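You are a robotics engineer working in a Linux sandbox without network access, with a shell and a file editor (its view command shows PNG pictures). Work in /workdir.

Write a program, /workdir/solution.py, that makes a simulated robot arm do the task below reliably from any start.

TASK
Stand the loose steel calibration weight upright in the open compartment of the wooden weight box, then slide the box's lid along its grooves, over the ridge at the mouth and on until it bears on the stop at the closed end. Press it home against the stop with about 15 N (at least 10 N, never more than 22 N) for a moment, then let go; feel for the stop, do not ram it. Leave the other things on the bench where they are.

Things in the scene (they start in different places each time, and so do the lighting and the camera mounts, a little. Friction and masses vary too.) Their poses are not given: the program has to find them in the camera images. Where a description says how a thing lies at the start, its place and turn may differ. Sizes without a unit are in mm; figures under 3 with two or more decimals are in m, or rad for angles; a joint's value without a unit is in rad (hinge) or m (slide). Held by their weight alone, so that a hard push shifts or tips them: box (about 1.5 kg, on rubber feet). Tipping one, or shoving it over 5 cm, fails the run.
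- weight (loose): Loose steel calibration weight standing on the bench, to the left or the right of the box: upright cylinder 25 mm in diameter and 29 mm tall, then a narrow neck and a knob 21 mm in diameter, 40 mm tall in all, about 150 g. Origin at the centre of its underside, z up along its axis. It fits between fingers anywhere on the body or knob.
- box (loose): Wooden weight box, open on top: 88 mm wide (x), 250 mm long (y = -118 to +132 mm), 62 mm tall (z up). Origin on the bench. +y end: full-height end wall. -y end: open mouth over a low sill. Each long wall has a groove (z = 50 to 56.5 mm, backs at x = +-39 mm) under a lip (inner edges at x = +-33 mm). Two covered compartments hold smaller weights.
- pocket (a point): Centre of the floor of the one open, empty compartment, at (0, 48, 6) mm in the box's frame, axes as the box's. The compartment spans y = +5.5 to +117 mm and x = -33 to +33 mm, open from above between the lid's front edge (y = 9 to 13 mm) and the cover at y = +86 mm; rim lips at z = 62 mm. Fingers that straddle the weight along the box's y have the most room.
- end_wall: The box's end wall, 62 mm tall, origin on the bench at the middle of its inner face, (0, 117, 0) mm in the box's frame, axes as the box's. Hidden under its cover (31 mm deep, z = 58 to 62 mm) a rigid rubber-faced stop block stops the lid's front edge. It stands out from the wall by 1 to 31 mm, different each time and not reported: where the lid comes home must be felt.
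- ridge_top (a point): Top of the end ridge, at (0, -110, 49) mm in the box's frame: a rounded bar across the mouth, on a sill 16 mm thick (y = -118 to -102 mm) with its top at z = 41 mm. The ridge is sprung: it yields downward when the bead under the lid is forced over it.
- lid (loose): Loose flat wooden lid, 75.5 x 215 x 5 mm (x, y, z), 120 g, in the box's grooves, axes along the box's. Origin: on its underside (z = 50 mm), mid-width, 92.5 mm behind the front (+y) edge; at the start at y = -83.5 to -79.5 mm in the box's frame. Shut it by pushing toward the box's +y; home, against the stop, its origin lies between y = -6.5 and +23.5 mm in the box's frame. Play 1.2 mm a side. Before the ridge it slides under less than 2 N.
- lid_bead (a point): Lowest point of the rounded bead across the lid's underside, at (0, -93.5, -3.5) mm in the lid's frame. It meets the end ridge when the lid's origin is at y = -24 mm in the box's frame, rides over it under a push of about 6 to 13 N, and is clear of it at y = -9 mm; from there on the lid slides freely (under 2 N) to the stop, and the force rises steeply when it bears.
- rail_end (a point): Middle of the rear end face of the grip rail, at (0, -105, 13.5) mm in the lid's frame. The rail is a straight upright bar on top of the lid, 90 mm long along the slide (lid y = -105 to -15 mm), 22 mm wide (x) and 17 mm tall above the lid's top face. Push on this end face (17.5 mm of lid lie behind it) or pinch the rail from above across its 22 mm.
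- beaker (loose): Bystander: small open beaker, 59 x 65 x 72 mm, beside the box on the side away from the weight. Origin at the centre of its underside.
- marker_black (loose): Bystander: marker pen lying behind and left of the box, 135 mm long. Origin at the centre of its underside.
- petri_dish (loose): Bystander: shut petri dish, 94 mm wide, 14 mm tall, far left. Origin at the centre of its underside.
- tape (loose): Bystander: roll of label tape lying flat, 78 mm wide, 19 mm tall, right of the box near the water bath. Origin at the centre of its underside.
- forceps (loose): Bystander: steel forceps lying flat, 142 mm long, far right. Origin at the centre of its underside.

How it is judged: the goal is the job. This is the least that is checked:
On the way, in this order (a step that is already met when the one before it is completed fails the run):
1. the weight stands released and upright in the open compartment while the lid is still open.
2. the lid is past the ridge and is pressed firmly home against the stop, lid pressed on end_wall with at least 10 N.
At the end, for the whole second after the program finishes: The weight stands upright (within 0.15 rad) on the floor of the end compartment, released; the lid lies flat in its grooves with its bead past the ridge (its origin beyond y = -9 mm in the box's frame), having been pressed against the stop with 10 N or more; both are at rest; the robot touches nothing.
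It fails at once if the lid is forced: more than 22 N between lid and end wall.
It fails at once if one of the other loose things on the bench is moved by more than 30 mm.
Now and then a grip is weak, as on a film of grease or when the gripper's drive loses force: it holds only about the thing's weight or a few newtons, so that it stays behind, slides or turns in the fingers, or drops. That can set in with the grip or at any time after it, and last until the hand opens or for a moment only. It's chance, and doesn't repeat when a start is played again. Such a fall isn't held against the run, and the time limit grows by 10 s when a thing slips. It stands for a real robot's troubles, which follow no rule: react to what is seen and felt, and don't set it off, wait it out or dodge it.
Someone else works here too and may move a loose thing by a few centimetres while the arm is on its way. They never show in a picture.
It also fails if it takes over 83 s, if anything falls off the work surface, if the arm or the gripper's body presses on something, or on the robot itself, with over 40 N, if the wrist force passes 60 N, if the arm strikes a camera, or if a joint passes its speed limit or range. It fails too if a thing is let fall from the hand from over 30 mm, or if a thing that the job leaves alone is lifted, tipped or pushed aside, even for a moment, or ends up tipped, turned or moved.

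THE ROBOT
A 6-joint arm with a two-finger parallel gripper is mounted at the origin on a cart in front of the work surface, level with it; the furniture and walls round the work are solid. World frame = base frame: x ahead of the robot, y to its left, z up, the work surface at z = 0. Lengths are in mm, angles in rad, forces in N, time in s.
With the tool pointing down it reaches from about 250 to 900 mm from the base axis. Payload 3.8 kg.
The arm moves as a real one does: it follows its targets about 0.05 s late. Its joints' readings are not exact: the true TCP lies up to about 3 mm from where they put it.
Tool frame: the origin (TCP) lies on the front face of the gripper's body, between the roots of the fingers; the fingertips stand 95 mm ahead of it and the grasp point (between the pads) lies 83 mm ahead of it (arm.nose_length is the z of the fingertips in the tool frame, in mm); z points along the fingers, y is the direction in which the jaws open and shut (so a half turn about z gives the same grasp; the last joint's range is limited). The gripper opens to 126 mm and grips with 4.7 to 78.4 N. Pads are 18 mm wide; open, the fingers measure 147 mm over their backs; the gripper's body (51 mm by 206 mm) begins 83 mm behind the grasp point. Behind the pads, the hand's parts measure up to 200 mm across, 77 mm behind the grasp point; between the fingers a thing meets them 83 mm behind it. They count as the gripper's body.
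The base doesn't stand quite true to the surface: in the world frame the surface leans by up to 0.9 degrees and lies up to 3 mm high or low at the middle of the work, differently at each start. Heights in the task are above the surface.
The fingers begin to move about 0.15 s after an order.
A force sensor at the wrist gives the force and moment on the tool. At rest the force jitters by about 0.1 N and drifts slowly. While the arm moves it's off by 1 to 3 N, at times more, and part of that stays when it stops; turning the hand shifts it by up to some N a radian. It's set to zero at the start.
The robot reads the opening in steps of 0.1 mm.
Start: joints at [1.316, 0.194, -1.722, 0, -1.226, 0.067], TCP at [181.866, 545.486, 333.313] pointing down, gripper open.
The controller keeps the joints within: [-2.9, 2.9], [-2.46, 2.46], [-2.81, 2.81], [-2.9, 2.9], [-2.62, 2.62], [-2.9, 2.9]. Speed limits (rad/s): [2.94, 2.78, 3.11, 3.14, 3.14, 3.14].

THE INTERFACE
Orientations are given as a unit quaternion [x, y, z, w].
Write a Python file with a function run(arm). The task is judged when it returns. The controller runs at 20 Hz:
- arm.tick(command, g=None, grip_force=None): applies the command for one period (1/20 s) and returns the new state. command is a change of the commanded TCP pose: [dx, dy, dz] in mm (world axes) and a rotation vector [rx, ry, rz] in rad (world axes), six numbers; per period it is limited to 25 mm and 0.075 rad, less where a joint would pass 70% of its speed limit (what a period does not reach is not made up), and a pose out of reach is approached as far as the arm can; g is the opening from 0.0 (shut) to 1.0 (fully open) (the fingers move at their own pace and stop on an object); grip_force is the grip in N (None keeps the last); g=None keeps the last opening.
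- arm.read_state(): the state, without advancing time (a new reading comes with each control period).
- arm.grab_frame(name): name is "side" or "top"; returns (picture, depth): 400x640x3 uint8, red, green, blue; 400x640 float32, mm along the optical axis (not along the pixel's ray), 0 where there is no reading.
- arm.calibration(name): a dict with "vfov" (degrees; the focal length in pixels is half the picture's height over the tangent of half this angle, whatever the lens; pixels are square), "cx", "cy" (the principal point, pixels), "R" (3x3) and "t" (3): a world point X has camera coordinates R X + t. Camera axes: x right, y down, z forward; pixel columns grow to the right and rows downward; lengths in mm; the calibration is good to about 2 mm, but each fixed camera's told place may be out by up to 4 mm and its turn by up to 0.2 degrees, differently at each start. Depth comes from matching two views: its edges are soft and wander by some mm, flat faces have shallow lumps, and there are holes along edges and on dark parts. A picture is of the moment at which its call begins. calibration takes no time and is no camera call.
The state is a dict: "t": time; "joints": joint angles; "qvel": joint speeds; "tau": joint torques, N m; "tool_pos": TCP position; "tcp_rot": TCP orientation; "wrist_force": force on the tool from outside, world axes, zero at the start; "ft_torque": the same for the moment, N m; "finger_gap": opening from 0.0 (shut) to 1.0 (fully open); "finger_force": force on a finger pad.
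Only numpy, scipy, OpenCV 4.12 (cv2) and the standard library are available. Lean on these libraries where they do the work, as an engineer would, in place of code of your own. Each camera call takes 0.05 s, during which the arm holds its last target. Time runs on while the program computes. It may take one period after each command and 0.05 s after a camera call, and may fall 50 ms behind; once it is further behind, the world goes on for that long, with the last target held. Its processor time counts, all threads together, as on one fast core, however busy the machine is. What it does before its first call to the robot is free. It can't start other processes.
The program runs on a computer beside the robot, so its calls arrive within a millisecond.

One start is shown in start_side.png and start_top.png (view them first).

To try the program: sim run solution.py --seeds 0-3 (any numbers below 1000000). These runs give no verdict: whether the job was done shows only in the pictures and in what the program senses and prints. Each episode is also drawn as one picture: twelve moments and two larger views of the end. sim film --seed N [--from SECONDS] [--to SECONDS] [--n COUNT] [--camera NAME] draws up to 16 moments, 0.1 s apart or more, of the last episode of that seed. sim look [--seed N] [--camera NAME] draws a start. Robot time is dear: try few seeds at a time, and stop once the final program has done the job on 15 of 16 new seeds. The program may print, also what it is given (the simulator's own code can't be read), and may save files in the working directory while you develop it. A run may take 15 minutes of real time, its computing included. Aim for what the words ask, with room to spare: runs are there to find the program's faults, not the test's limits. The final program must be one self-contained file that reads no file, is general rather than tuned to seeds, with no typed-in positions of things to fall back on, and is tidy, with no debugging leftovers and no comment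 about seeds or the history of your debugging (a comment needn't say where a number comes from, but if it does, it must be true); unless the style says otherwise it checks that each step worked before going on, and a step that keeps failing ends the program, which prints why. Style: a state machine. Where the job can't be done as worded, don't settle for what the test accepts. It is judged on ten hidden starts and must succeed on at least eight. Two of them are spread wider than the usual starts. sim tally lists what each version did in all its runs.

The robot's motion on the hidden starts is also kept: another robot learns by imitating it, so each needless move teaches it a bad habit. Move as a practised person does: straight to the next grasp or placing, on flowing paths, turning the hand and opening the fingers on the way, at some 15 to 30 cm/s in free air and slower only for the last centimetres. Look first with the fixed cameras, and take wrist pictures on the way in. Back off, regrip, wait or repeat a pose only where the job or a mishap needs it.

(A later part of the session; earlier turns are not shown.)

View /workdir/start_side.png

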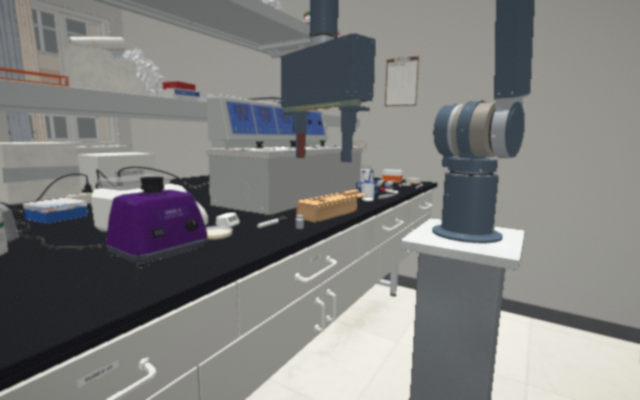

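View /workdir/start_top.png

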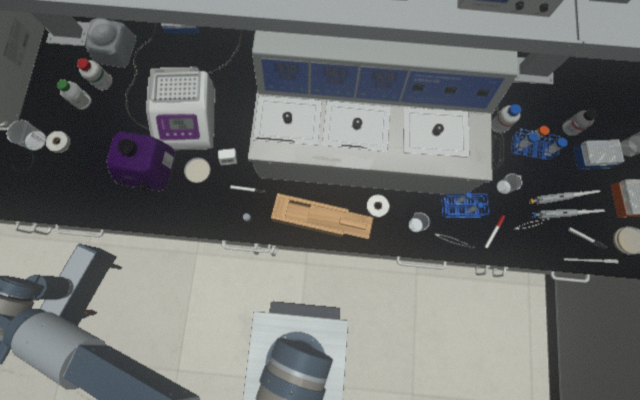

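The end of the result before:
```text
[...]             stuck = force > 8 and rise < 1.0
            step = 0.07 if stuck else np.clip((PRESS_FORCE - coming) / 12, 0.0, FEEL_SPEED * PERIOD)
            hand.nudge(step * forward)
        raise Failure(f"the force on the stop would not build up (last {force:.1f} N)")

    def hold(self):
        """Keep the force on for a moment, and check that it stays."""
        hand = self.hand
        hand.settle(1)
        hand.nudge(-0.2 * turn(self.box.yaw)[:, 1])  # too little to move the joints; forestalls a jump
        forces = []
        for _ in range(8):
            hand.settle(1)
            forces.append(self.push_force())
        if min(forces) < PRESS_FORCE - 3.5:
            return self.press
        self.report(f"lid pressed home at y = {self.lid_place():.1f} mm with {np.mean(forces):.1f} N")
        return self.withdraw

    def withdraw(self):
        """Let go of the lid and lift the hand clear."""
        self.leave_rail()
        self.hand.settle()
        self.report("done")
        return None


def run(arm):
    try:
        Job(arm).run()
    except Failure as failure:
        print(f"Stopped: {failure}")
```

View /workdir/pics/film_61_100.png

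```bash
cd /workdir && sed -n 300,792p solution.py
```

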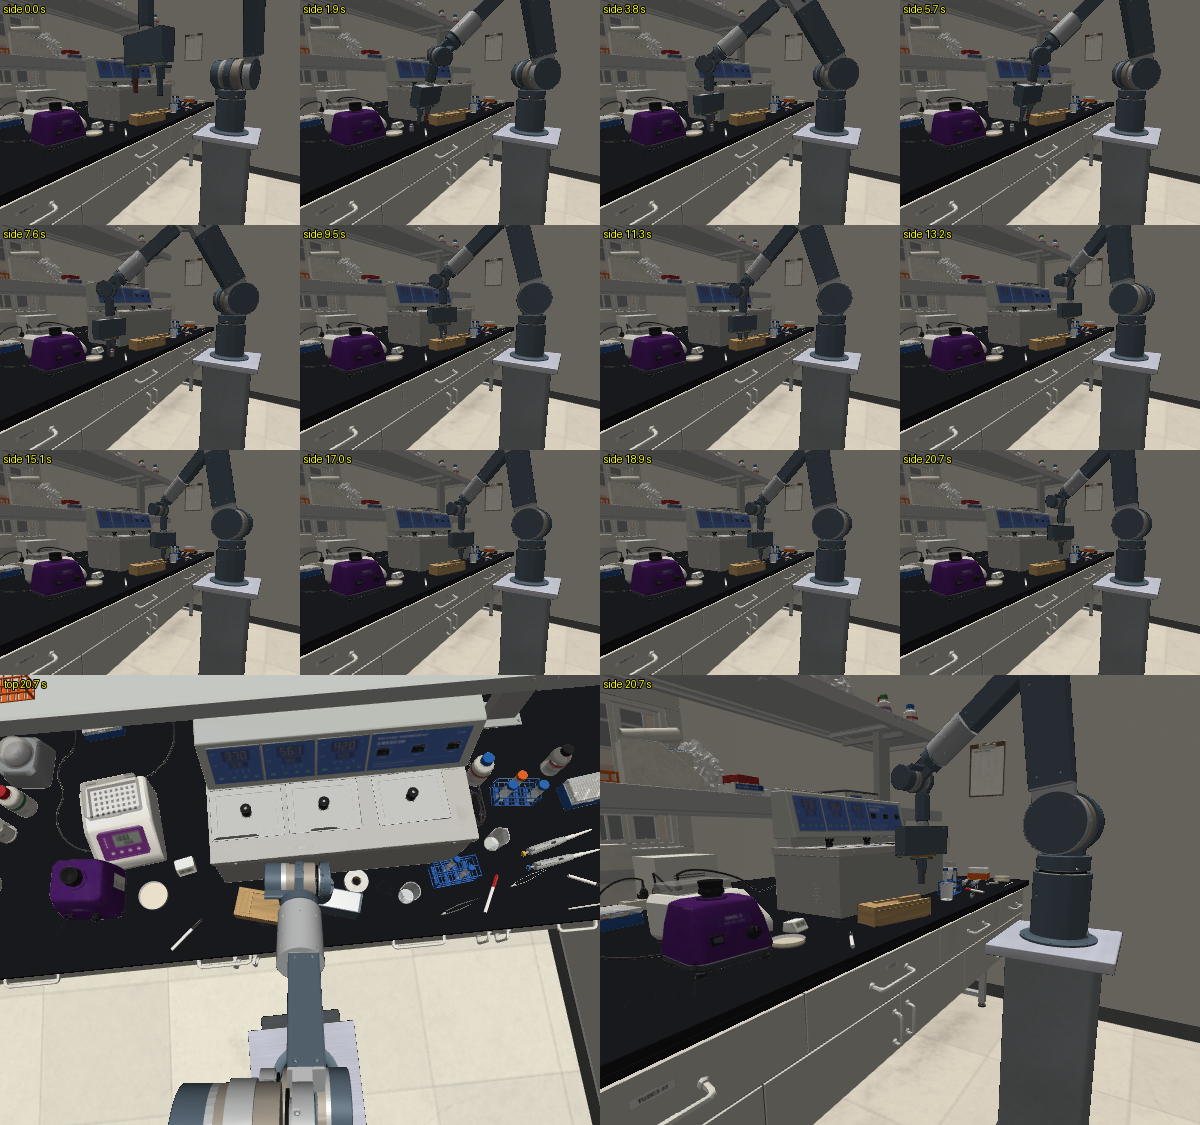

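```text


def weight_template(slant, heading, size):
    """The weight's silhouette at 1 mm a pixel, centred on the middle of its axis."""
    axis = UP if heading is None else turn(heading)[:, 0]
    first = turn(heading or 0.0)[:, 1]
    angles = np.linspace(0, 2 * np.pi, 24, endpoint=False)[:, None]
    circle = np.cos(angles) * first + np.sin(angles) * np.cross(axis, first)
    image = np.zeros((2 * size + 1, 2 * size + 1), np.uint8)
    for radius, low, high in ((BODY_RADIUS, 0, BODY_HEIGHT), (6.0, BODY_HEIGHT, 33.0),
                              (KNOB_RADIUS, 33.0, WEIGHT_HEIGHT)):
        points = np.vstack([radius * circle + (h - WEIGHT_HEIGHT / 2) * axis for h in (low, high)])
        flat = (points[:, :2] + points[:, 2:] * slant)[:, ::-1] + size
        cv2.fillConvexPoly(image, cv2.convexHull(np.round(16 * flat).astype(np.int32)), 255, cv2.LINE_8, 4)
    return cv2.GaussianBlur(image.astype(np.float32) / 255, (0, 0), 1.6)


def match_weight(view, steel, spot, support, headings):
    """The best of the given attitudes for a weight near `spot`: (correlation, Weight)."""
    size, slack = 27, 8
    slant = (spot[:2] - view.eye[:2]) / (view.eye[2] - spot[2])
    best = (0.0, None)
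    for heading in headings:
        middle_height = support + (WEIGHT_HEIGHT / 2 if heading is None else BODY_RADIUS)
        centre = spot[:2] + slant * (spot[2] - view.on_bench([*spot[:2], middle_height])[2])
        grid = view.level_grid(centre, (size + slack, size + slack), 1.0, middle_height)
        scores = cv2.matchTemplate(view.sample(steel, grid), weight_template(slant, heading, size),
                                   cv2.TM_CCOEFF_NORMED)
        _, score, _, (column, row) = cv2.minMaxLoc(scores)
        if score > best[0]:
            middle = grid[row + size, column + size]
            best = (score, Weight(np.r_[middle[:2], support], heading))
    return best


def to_box(box, points):
    return (points - box.origin) @ turn(box.yaw)


def box_height(box, points):
    """The height of the box's and lid's upper surface under each point; 0 beside them."""
    local = to_box(box, points)
    x, y = np.abs(local[..., 0]), local[..., 1]
    along_lid = y - box.lid
    walls = (x < BOX_HALF_WIDTH) & (y > BOX_MOUTH) & (y < BOX_END)
    return np.select(
        [(x < RAIL_HALF_WIDTH) & (along_lid > RAIL_REAR) & (along_lid < RAIL_FRONT),
         walls & ((x > POCKET_HALF_WIDTH) | (y > POCKET_END)),
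         (x < LID_HALF_WIDTH) & (along_lid > LID_REAR) & (along_lid < LID_FRONT),
         walls],
        [RAIL_TOP, BOX_TOP, LID_TOP, POCKET_FLOOR], 0.0)


def find_weight(view, box, near=None, radius=None, may_lie=False):
    """The small grey raised thing of the weight's outline; None if there is none in clear sight."""
    grey = view.grey_things()
    contrast = cv2.GaussianBlur(grey, (0, 0), 2.0) - cv2.GaussianBlur(grey, (0, 0), 7.0)
    peaks = (contrast > 0.3) & (contrast == cv2.dilate(contrast, np.ones((7, 7))))
    lying = list(np.arange(-np.pi, np.pi, np.pi / 18)) if may_lie else []
    best = (0.86, None)
    for row, column in zip(*np.nonzero(peaks)):
        spot = view.point_at(row, column, LID_TOP)
        if spot[0] < 300 or np.hypot(*spot[:2]) > 850:
            continue
        if near is not None and np.linalg.norm(spot[:2] - near[:2]) > radius:
            continue
        around = view.height[max(row - 7, 0):row + 8, max(column - 7, 0):column + 8]
        heights = around[5:-5, 5:-5]
        if np.sum(heights > 125) > 5 or np.sum(around < -40) > 30:  # on the arm, or off the bench
            continue
        heights = heights[heights < 125]
        # Depth on so small a thing is often missing, so it serves only to rule things out.
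        top = np.percentile(heights, 80) if len(heights) >= 12 else np.nan
        support = float(box_height(box, spot))
        if support >= LID_TOP and top < LID_TOP + 5:
            support = float(box_height(box, view.point_at(row, column, 20)))
        if top < support + 12 or top > support + 55:
            continue
        spot = view.point_at(row, column, support + WEIGHT_HEIGHT / 2)
        # At the pocket's edge a fallen weight can be half hidden and look as short as an upright one.
        at_edge = support == POCKET_FLOOR and np.hypot(*(to_box(box, spot)[:2] - [0, POCKET_Y])) > 12
        upright = [] if at_edge and top < support + 27 else [None]
        best = max(best, match_weight(view, grey, spot, support, upright + lying), key=lambda b: b[0])
    return best[1]


class Surroundings:
    """What stands on the bench, as points, leaving out the weight and the arm."""

    def __init__(self, view, box, weight, hand_tip):
        flat = (view.grey_things() > 0.9) & (view.height > -6) & (view.height < 14)  # too low for depth
        standing = (view.height >= 14) & (view.height < 330)
        points = np.r_[view.points[standing], view.on_bench(view.points[flat] * [1, 1, 0] + 14 * UP)]
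        points = points[(points[:, 0] > 330) & (np.hypot(points[:, 0], points[:, 1]) < 950)]
        unwanted = (np.linalg.norm(points[:, :2] - hand_tip[:2], axis=1) < 130) & (points[:, 2] > 85)
        unwanted &= points[:, 0] < hand_tip[0] + 80
        if weight is not None:
            unwanted |= (np.linalg.norm(points[:, :2] - weight.place[:2], axis=1)
                         < (27 if weight.heading is None else 32))
        # The box's own shape is known better than depth shows it.
        x, y, z = to_box(box, points).T
        unwanted |= ((np.abs(x) < BOX_HALF_WIDTH + 10) & (y > box.lid + LID_REAR - 12)
                     & (y < BOX_END + 12) & (z < 90))
        self.others = points[~unwanted]
        self.tall = self.others[self.others[:, 2] > 90]
        walls, low = self.others[self.others[:, 2] > 130], self.others[self.others[:, 2] < 100]
        from_wall = KDTree(walls[:, :2]).query(low[:, :2], distance_upper_bound=25)[0]
        self.low_others = low[np.isinf(from_wall)]  # the foot of a wall is not to be stepped over
        self.points = self.low = None
        self.put_box(view, box)
        taken = cv2.medianBlur((flat | (np.abs(view.height) > 12)).astype(np.uint8), 3)
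        room = cv2.distanceTransform(1 - taken, cv2.DIST_L2, 3) * view.depth / view.focal
        spots = view.points[::5, ::5][room[::5, ::5] > 50] * [1, 1, 0]
        reach = np.hypot(spots[:, 0], spots[:, 1])
        self.free_spots = view.on_bench(spots[(spots[:, 0] > 330) & (reach < 680)])

    def put_box(self, view, box):
        x, y = np.meshgrid(np.arange(-43.5, 44, 3.0), np.arange(BOX_END - 0.5, box.lid + LID_REAR, -3.0))
        surface = box.origin + np.c_[x.ravel(), y.ravel(), np.zeros(x.size)] @ turn(box.yaw).T
        surface[:, 2] = box_height(box, surface)
        surface = view.on_bench(surface[surface[:, 2] > POCKET_FLOOR])
        self.points, self.low = np.r_[self.others, surface], np.r_[self.low_others, surface]

    def spots_near(self, place):
        """Clear places on the bench, the nearest first."""
        return self.free_spots[np.argsort(np.linalg.norm(self.free_spots[:, :2] - place[:2], axis=1))]


# ---------------------------------------------------------------------------------- planning

def clearance(obstacles, pose, opening):
    """Distance from the hand at pose (x, y, z, yaw, lean) to the obstacle points."""
    reach = 135 + 450 * abs(np.sin(pose[4]))
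    obstacles = obstacles[(np.abs(obstacles[:, :2] - pose[:2]) < reach).all(1)]
    if len(obstacles) < 5:
        return np.inf
    local = (obstacles - pose[:3]) @ hand_rotation(*pose[3:]).as_matrix()
    local = np.abs(local * [1, 1, 0]) - local * UP
    finger = opening / 2 + FINGER_THICKNESS
    distance = np.inf
    for half_x, half_y, low, high in ((12, finger, 0, 45), (15, finger, 45, 85), (26, 103, 85, 200),
                                      (32, 32, 200, 315), (85, 85, 315, 480)):
        outside = np.abs(local - [0, 0, (low + high) / 2]) - [half_x, half_y, (high - low) / 2]
        signed = np.linalg.norm(np.maximum(outside, 0), axis=1) + np.minimum(outside.max(1), 0)
        distance = np.minimum(distance, signed)
    return np.partition(distance, 4)[4]  # stray points don't count


def roomiest(obstacles, options):
    """The option that best trades its effort against room for the hand, and that room."""
    best = (np.inf, None, -np.inf)
    for option in sorted(options, key=lambda o: o.effort):
        if option.effort >= best[0]:
            break
        room = clearance(obstacles, option.pose, option.opening)
        cost = option.effort + max(0.0, 14 - room) + 3 * max(0.0, 4 - room)
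        if cost < best[0]:
            best = (cost, option, room)
    return best[1:]


def roomy_pose(obstacles, tip, yaw, lean, yaw_range):
    """The pose at `tip`, turned from `yaw` no further than it takes to leave the hand's body room."""
    changes = np.arange(-yaw_range, yaw_range + 0.01, 0.1)
    return roomiest(obstacles, [Option(5 * abs(c), np.r_[tip, yaw + c, lean], 0.0) for c in changes])[0].pose


def standing_grasps(tip):
    """Ways to take an upright weight with the fingertips about `tip`."""
    return [Option(5 * abs(yaw) + 20 * abs(lean) + (GRASP_OPENING - opening) / 4,
                   np.r_[tip - 10 * np.tan(lean) * turn(yaw)[:, 0], yaw, lean], opening)
            for yaw in np.arange(-1.65, 1.66, 0.15) for lean in (0.0, -0.12, -0.24)
            for opening in (GRASP_OPENING, 42.0) if lean == 0 or abs(yaw) < 0.8]


def lying_grasps(place, heading):
    """Ways to take a fallen weight from above: (option, its width) across the body or end to end."""
    across = azimuth(place) + wrap(heading - azimuth(place), np.pi)
    endwise = azimuth(place) + wrap(heading + np.pi / 2 - azimuth(place), np.pi)
    body = place - 4 * turn(heading)[:, 0]
    grasps = []
    for yaw, middle, width in ((across, body, 2 * BODY_RADIUS), (endwise, place, WEIGHT_HEIGHT)):
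        for change, height, (spare, aside) in product((0.0, -0.2, 0.2), (5.0, 10.0),
                                                      ((24, 0), (10, 0), (10, -4), (10, 4))):
            tip = middle + aside * turn(yaw)[:, 1] + height * UP
            effort = 15 * abs(change) + (height - 5) * 1.2 + (24 - spare) / 4 + abs(aside) / 2
            grasps.append((Option(effort, np.r_[tip, yaw + change, 0.0], width + spare), width))
    return grasps


def righting_pose(place, heading):
    """The pose for taking a fallen weight with the hand leaning over its knob."""
    yaw = azimuth(place) + wrap(heading - azimuth(place), np.pi)
    return np.r_[place - 7 * turn(heading)[:, 0] + 11 * UP, yaw, RIGHTING_LEAN * np.cos(yaw - heading)]


def can_lean(obstacles, pose, room):
    """Whether there is room for a steeply leaning hand, and the wrist stays away from straight."""
    towards_base = -np.sign(pose[4]) * np.cos(pose[3] - azimuth(pose))
    return towards_base < 0.35 and clearance(obstacles, pose, 50.0) > room


def sight_margin(eye, place, tips, attitude):
    """For each position of the fingertips, how far the arm's image stays clear of `place`."""
    axes = hand_rotation(*attitude).as_matrix()
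    back, across = -axes[:, 2], axes[:, 1]
    wrist = tips + 355 * back
    outward = wrist * [1, 1, 0] / np.linalg.norm(wrist[:, :2], axis=1, keepdims=True)
    left = np.cross(UP, outward)
    balls = [(tips + h * back + s * across, 30) for h in (95, 145, 195) for s in (-85, -45, 0, 45, 85)]
    balls += [(tips + h * back, 32) for h in (240, 290)]
    balls += [(wrist + s * left, 42) for s in (-5, 20, 45, 70, 95, 110)]
    balls += [(wrist + 45 * left + s * (0.85 * UP - outward), 44) for s in (40, 80, 120, 160, 220, 280)]
    margins = []
    for centre, radius in balls:
        scale = (eye[2] - place[2]) / (eye[2] - centre[:, 2:])
        image = eye[:2] + (centre[:, :2] - eye[:2]) * scale
        margins.append(np.linalg.norm(image - place[:2], axis=1) - scale[:, 0] * radius)
    return np.min(margins, axis=0)


def last_look_pose(eye, start, goal):
    """A pose on the way to `goal`, and as near it as may be, from which the arm leaves it in sight."""
    x, y = np.meshgrid(np.arange(-200, -20, 10.0), np.arange(-150, 200, 10.0))
    tips = goal[:3] + np.c_[x.ravel(), y.ravel(), np.full(x.size, 55.0)]
    lengths = np.linalg.norm(tips - start[:3], axis=1) + 2.5 * np.linalg.norm(tips - goal[:3], axis=1)
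    options = []
    for lean in (0.0, -0.13, -0.26):
        hiding = np.clip(55 - sight_margin(eye, goal[:3], tips, (goal[3], lean)), 0, None)
        costs = lengths + 20 * hiding + 170 * abs(lean - goal[4])
        options.append((costs.min(), np.r_[tips[costs.argmin()], goal[3], lean]))
    return min(options, key=lambda option: option[0])[1]


def route(low_things, start, end, opening, headroom):
    """Poses on the straight line from start to end, drawn taut over the low things on the way."""
    shares = np.linspace(0, 1, 25)
    poses = start + shares[:, None] * (end - start)
    reach = np.array([30.0, opening / 2 + FINGER_THICKNESS + 10])
    for pose in poses:
        local = (low_things[:, :2] - pose[:2]) @ turn(pose[3])[:2, :2]
        below = np.sort(low_things[(np.abs(local) < reach).all(1), 2])
        if len(below) > 6:
            pose[2] = max(pose[2], below[-6] + headroom)
    hull = ConvexHull(np.r_[np.c_[shares, poses[:, 2]], [[0, -1000], [1, -1000]]])
    return poses[np.sort(hull.vertices[hull.vertices < len(poses)])]


# ---------------------------------------------------------------------------------- moving

class Hand:
    """Moves the fingertips. Poses are (x, y, z, yaw, lean) in the camera's world.

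    A lead point runs along straight legs; the target is its weighted mean over the last half
    second, which rounds the corners and lets a new leg join the last without a stop.
    """

    WINDOW = np.hanning(11)[1:-1] / np.hanning(11).sum()

    def __init__(self, arm):
        self.arm = arm
        self.state = arm.read_state()
        self.shift = np.zeros(3)
        self.opening, self.grip = MAX_OPENING * self.state["finger_gap"], GRIP_FORCE
        self.position, self.rotation = self.state["tool_pos"], Rotation.from_quat(self.state["tcp_rot"])
        x_axis = self.rotation.as_matrix()[:, 0]
        self.target = np.r_[self.tip, np.arctan2(x_axis[1], x_axis[0]), 0.0]
        self.trail = deque([self.target] * len(self.WINDOW), maxlen=len(self.WINDOW))

    @property
    def tip(self):
        along = Rotation.from_quat(self.state["tcp_rot"]).apply(UP)
        return self.state["tool_pos"] + self.arm.nose_length * along + self.shift

    @property
    def lead(self):
        return self.trail[-1] + np.r_[self.shift, 0, 0]

    @property
    def gap(self):
        return MAX_OPENING * self.state["finger_gap"]

    @property
    def force(self):
        return self.state["wrist_force"]

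    def send(self, target):
        rotation = hand_rotation(*target[3:])
        position = target[:3] - self.arm.nose_length * rotation.apply(UP)
        command = np.r_[position - self.position, (rotation * self.rotation.inv()).as_rotvec()]
        self.target, self.position, self.rotation = target, position, rotation
        self.state = self.arm.tick(command, self.opening / MAX_OPENING, self.grip)

    def halt(self):
        self.trail.extend([self.target] * len(self.WINDOW))

    def nudge(self, step):
        """One unsmoothed step."""
        self.send(self.target + np.r_[step, 0, 0])
        self.halt()

    def follow(self, leads, until):
        for lead in leads:
            self.trail.append(lead)
            self.send(self.WINDOW @ np.array(self.trail))
            if until is not None and until():
                return True
        return False

    def go(self, poses, speed, until=None):
        """Lead through the poses. Returns True, still under way, as soon as `until` holds."""
        path = np.vstack([self.trail[-1], np.atleast_2d(poses) - np.r_[self.shift, 0, 0]])
        legs = np.abs(np.diff(path, axis=0))
        durations = np.maximum(np.linalg.norm(legs[:, :3], axis=1) / speed, legs[:, 3] / 1.1 + legs[:, 4] / 0.7)
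        times = np.r_[0, np.cumsum(durations + 1e-6)]
        moments = np.linspace(0, times[-1], max(1, round(times[-1] / PERIOD)) + 1)[1:]
        return self.follow(np.column_stack([np.interp(moments, times, p) for p in path.T]), until)

    def settle(self, periods=len(WINDOW), until=None):
        return self.follow([self.trail[-1]] * periods, until)

    def lower(self, legs, limit, until=None):
        """Go down by (pose, speed) legs; stop dead and return True if something resists."""
        free = self.force[2]

        def stopped():
            return self.force[2] - free > limit or (until is not None and until())

        if any(self.go(pose, speed, stopped) for pose, speed in legs) or self.settle(4, stopped):
            self.halt()
            return True
        return False


# ---------------------------------------------------------------------------------- the job

class Job:
    """The state machine: each state is a method that returns the next state, or None at the end.

    Usual course: survey, approach, take, carry, place, go_to_rail, slide_lid, feel_for_stop, press,
    hold, withdraw. A weight under the lid's overhang adds uncover and reopen. After a mishap the hand
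    stands clear and the survey decides afresh; a fallen weight goes through stand_up, and before
    that through lay_out if it lies awkwardly.
    """

    def __init__(self, arm):
        self.arm = arm
        self.hand = Hand(arm)
        self.calibration = arm.calibration("top")
        self.view = self.box = self.weight = self.surroundings = self.grasp = None
        self.height_shifts = []
        self.failed_pushes = 0
        self.disturbed = False      # the weight may have fallen over
        self.just_seen = False      # the weight was surveyed a moment ago, with the hand close by
        self.push_attitude = None   # (yaw, lean) of the hand on the rail
        self.free_force = None      # wrist force while the lid slides freely
        self.ridge_end = None       # the lid's place from which any resistance is the stop

    def run(self):
        entries = {}
        state = self.survey
        while state is not None:
            entries[state] = entries.get(state, 0) + 1
            if entries[state] > MAX_ENTRIES:
                raise Failure(f"'{state.__name__}' was tried {MAX_ENTRIES} times without success")
            state = state()

    def report(self, message):
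        print(f"{self.hand.state['t']:5.1f} s  {message}")

    # ---- helpers

    def look(self):
        """Take a picture and bring the hand's shift and the box up to date. True if the box showed."""
        state = self.arm.read_state()
        self.view = View(*self.arm.grab_frame("top"), self.calibration, self.view and self.view.bench)
        height_shift = find_height_shift(self.view, state)
        if height_shift is not None:
            self.height_shifts.append(height_shift)
            self.hand.shift = np.r_[self.hand.shift[:2], np.mean(self.height_shifts)]
        self.hand.shift[:2] = find_hand_shift(self.view, state, self.hand.shift)[:2]
        box = find_box(self.view, self.box)
        if self.box is None:
            self.box = box
        elif box is not None and boxes_differ(box, self.box):
            self.report("the box or its lid is not where it was")
            self.update_box(box)
        return box is not None

    def update_box(self, box):
        self.box = box
        if self.surroundings is not None:
            self.surroundings.put_box(self.view, box)

    def in_box(self, x, y, z):
        return self.view.on_bench(self.box.origin + turn(self.box.yaw) @ [x, y, z])

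    def lid_is_open(self):
        return self.box.lid < LID_OPEN + 8

    def stands_in_pocket(self, weight):
        return weight is not None and weight.heading is None and weight.place[2] == POCKET_FLOOR

    def plan_grasp(self):
        """Choose how to take the weight as it now stands or lies. False if there is no room to."""
        points = self.surroundings.points
        place, heading = self.view.on_bench(self.weight.place), self.weight.heading
        if heading is None:
            hang = GRASP_HEIGHT if self.lid_is_open() else HIGH_GRASP_HEIGHT
            option, room = roomiest(points, standing_grasps(place + hang * UP))
            self.grasp = Grasp(option.pose, option.opening, 2 * BODY_RADIUS, hang, self.carry)
        elif can_lean(points, righting_pose(place, heading), 10):
            self.grasp = Grasp(righting_pose(place, heading), 50.0, 2 * BODY_RADIUS, 13.0, self.stand_up)
            return True
        else:
            grasps = lying_grasps(place, heading)
            option, room = roomiest(points, [option for option, _ in grasps])
            width = next(width for other, width in grasps if other is option)
            self.grasp = Grasp(option.pose, option.opening, width, option.pose[2] - place[2], self.lay_out)
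        return room > 1.0

    def grip_changed(self):
        return not -2.2 < self.hand.gap - self.grasp.width < 2.5

    def placing_pose(self):
        """The hand's pose with the weight standing in the pocket."""
        lean = self.grasp.pose[4]
        tip = self.in_box(-25 * np.tan(lean), POCKET_Y, POCKET_FLOOR + self.grasp.hang)
        return roomy_pose(self.surroundings.tall, tip, self.box.yaw, lean, 0.2)

    def bring(self, goal):
        """Lift the weight and take it to `goal`, no higher than it must. False if the grip changes."""
        hand = self.hand
        lifted = hand.lead
        lifted[2] = max(lifted[2], self.grasp.pose[2] + 40)
        path = route(self.surroundings.low, lifted, goal, GRASP_OPENING, self.grasp.hang + 24)
        return not (hand.go(path[0], 120, self.grip_changed)
                    or hand.go(path[1:], TRAVEL_SPEED, self.grip_changed))

    def set_down(self, pose):
        """Lower the weight until it is borne. Returns how far above `pose` that was."""
        hand = self.hand
        legs = [(raised(pose, height), speed) for height, speed in
                ((56, LOOK_SPEED), (16, 100), (4, 35), (-4, 6)) if pose[2] + height < hand.lead[2]]
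        hand.lower(legs, 3.0, self.grip_changed)
        hand.halt()
        return hand.tip[2] - pose[2]

    def let_go(self):
        hand = self.hand
        hand.opening = self.grasp.width + 10
        hand.nudge(0.3 * UP)
        hand.settle(12, lambda: hand.gap > hand.opening - 4)
        hand.go(raised(hand.lead, 12), LOOK_SPEED)

    def put_on_bench(self, pose):
        """Set the weight down at a clear place, to be taken again."""
        if not self.bring(raised(pose, 50)):
            return self.slipped
        self.set_down(pose)
        self.let_go()
        return self.stand_clear

    def draw_back(self, opening, lean=-0.2):
        hand = self.hand
        above = hand.lead
        above[2] = max(above[2], 125.0)
        hand.go(above, NEAR_SPEED)
        hand.opening = opening
        hand.go([290.0, above[1], 135.0, 0.0, lean], TRAVEL_SPEED)
        hand.settle()

    def pushing_pose(self, lid):
        """The hand's pose with the shut fingers against the rail, for a given place of the lid."""
        return np.r_[self.in_box(0, lid + PUSH_Y, PUSH_HEIGHT), self.push_attitude]

    def hover_at_rail(self):
        """Bring the shut fingers over the lid's rear and look from there."""
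        hand = self.hand
        tip = self.in_box(0, self.box.lid + PUSH_Y - 8, PUSH_HEIGHT)
        self.push_attitude = roomy_pose(self.surroundings.tall, tip, self.box.yaw, 0.0, 0.4)[3:]
        hand.opening, hand.grip = 0.0, 40.0
        over = raised(self.pushing_pose(self.box.lid - 8), 32)
        hand.go(route(self.surroundings.low, hand.lead, over, 0.0, 20), TRAVEL_SPEED)
        hand.go(raised(over, -13), 40)
        box_before = self.box
        self.look()
        if self.box is not box_before:
            hand.go(raised(self.pushing_pose(self.box.lid - 8), 24), NEAR_SPEED)
            hand.settle(3)

    def engage_rail(self):
        """Lower the fingers behind the rail. False if they come down on something."""
```

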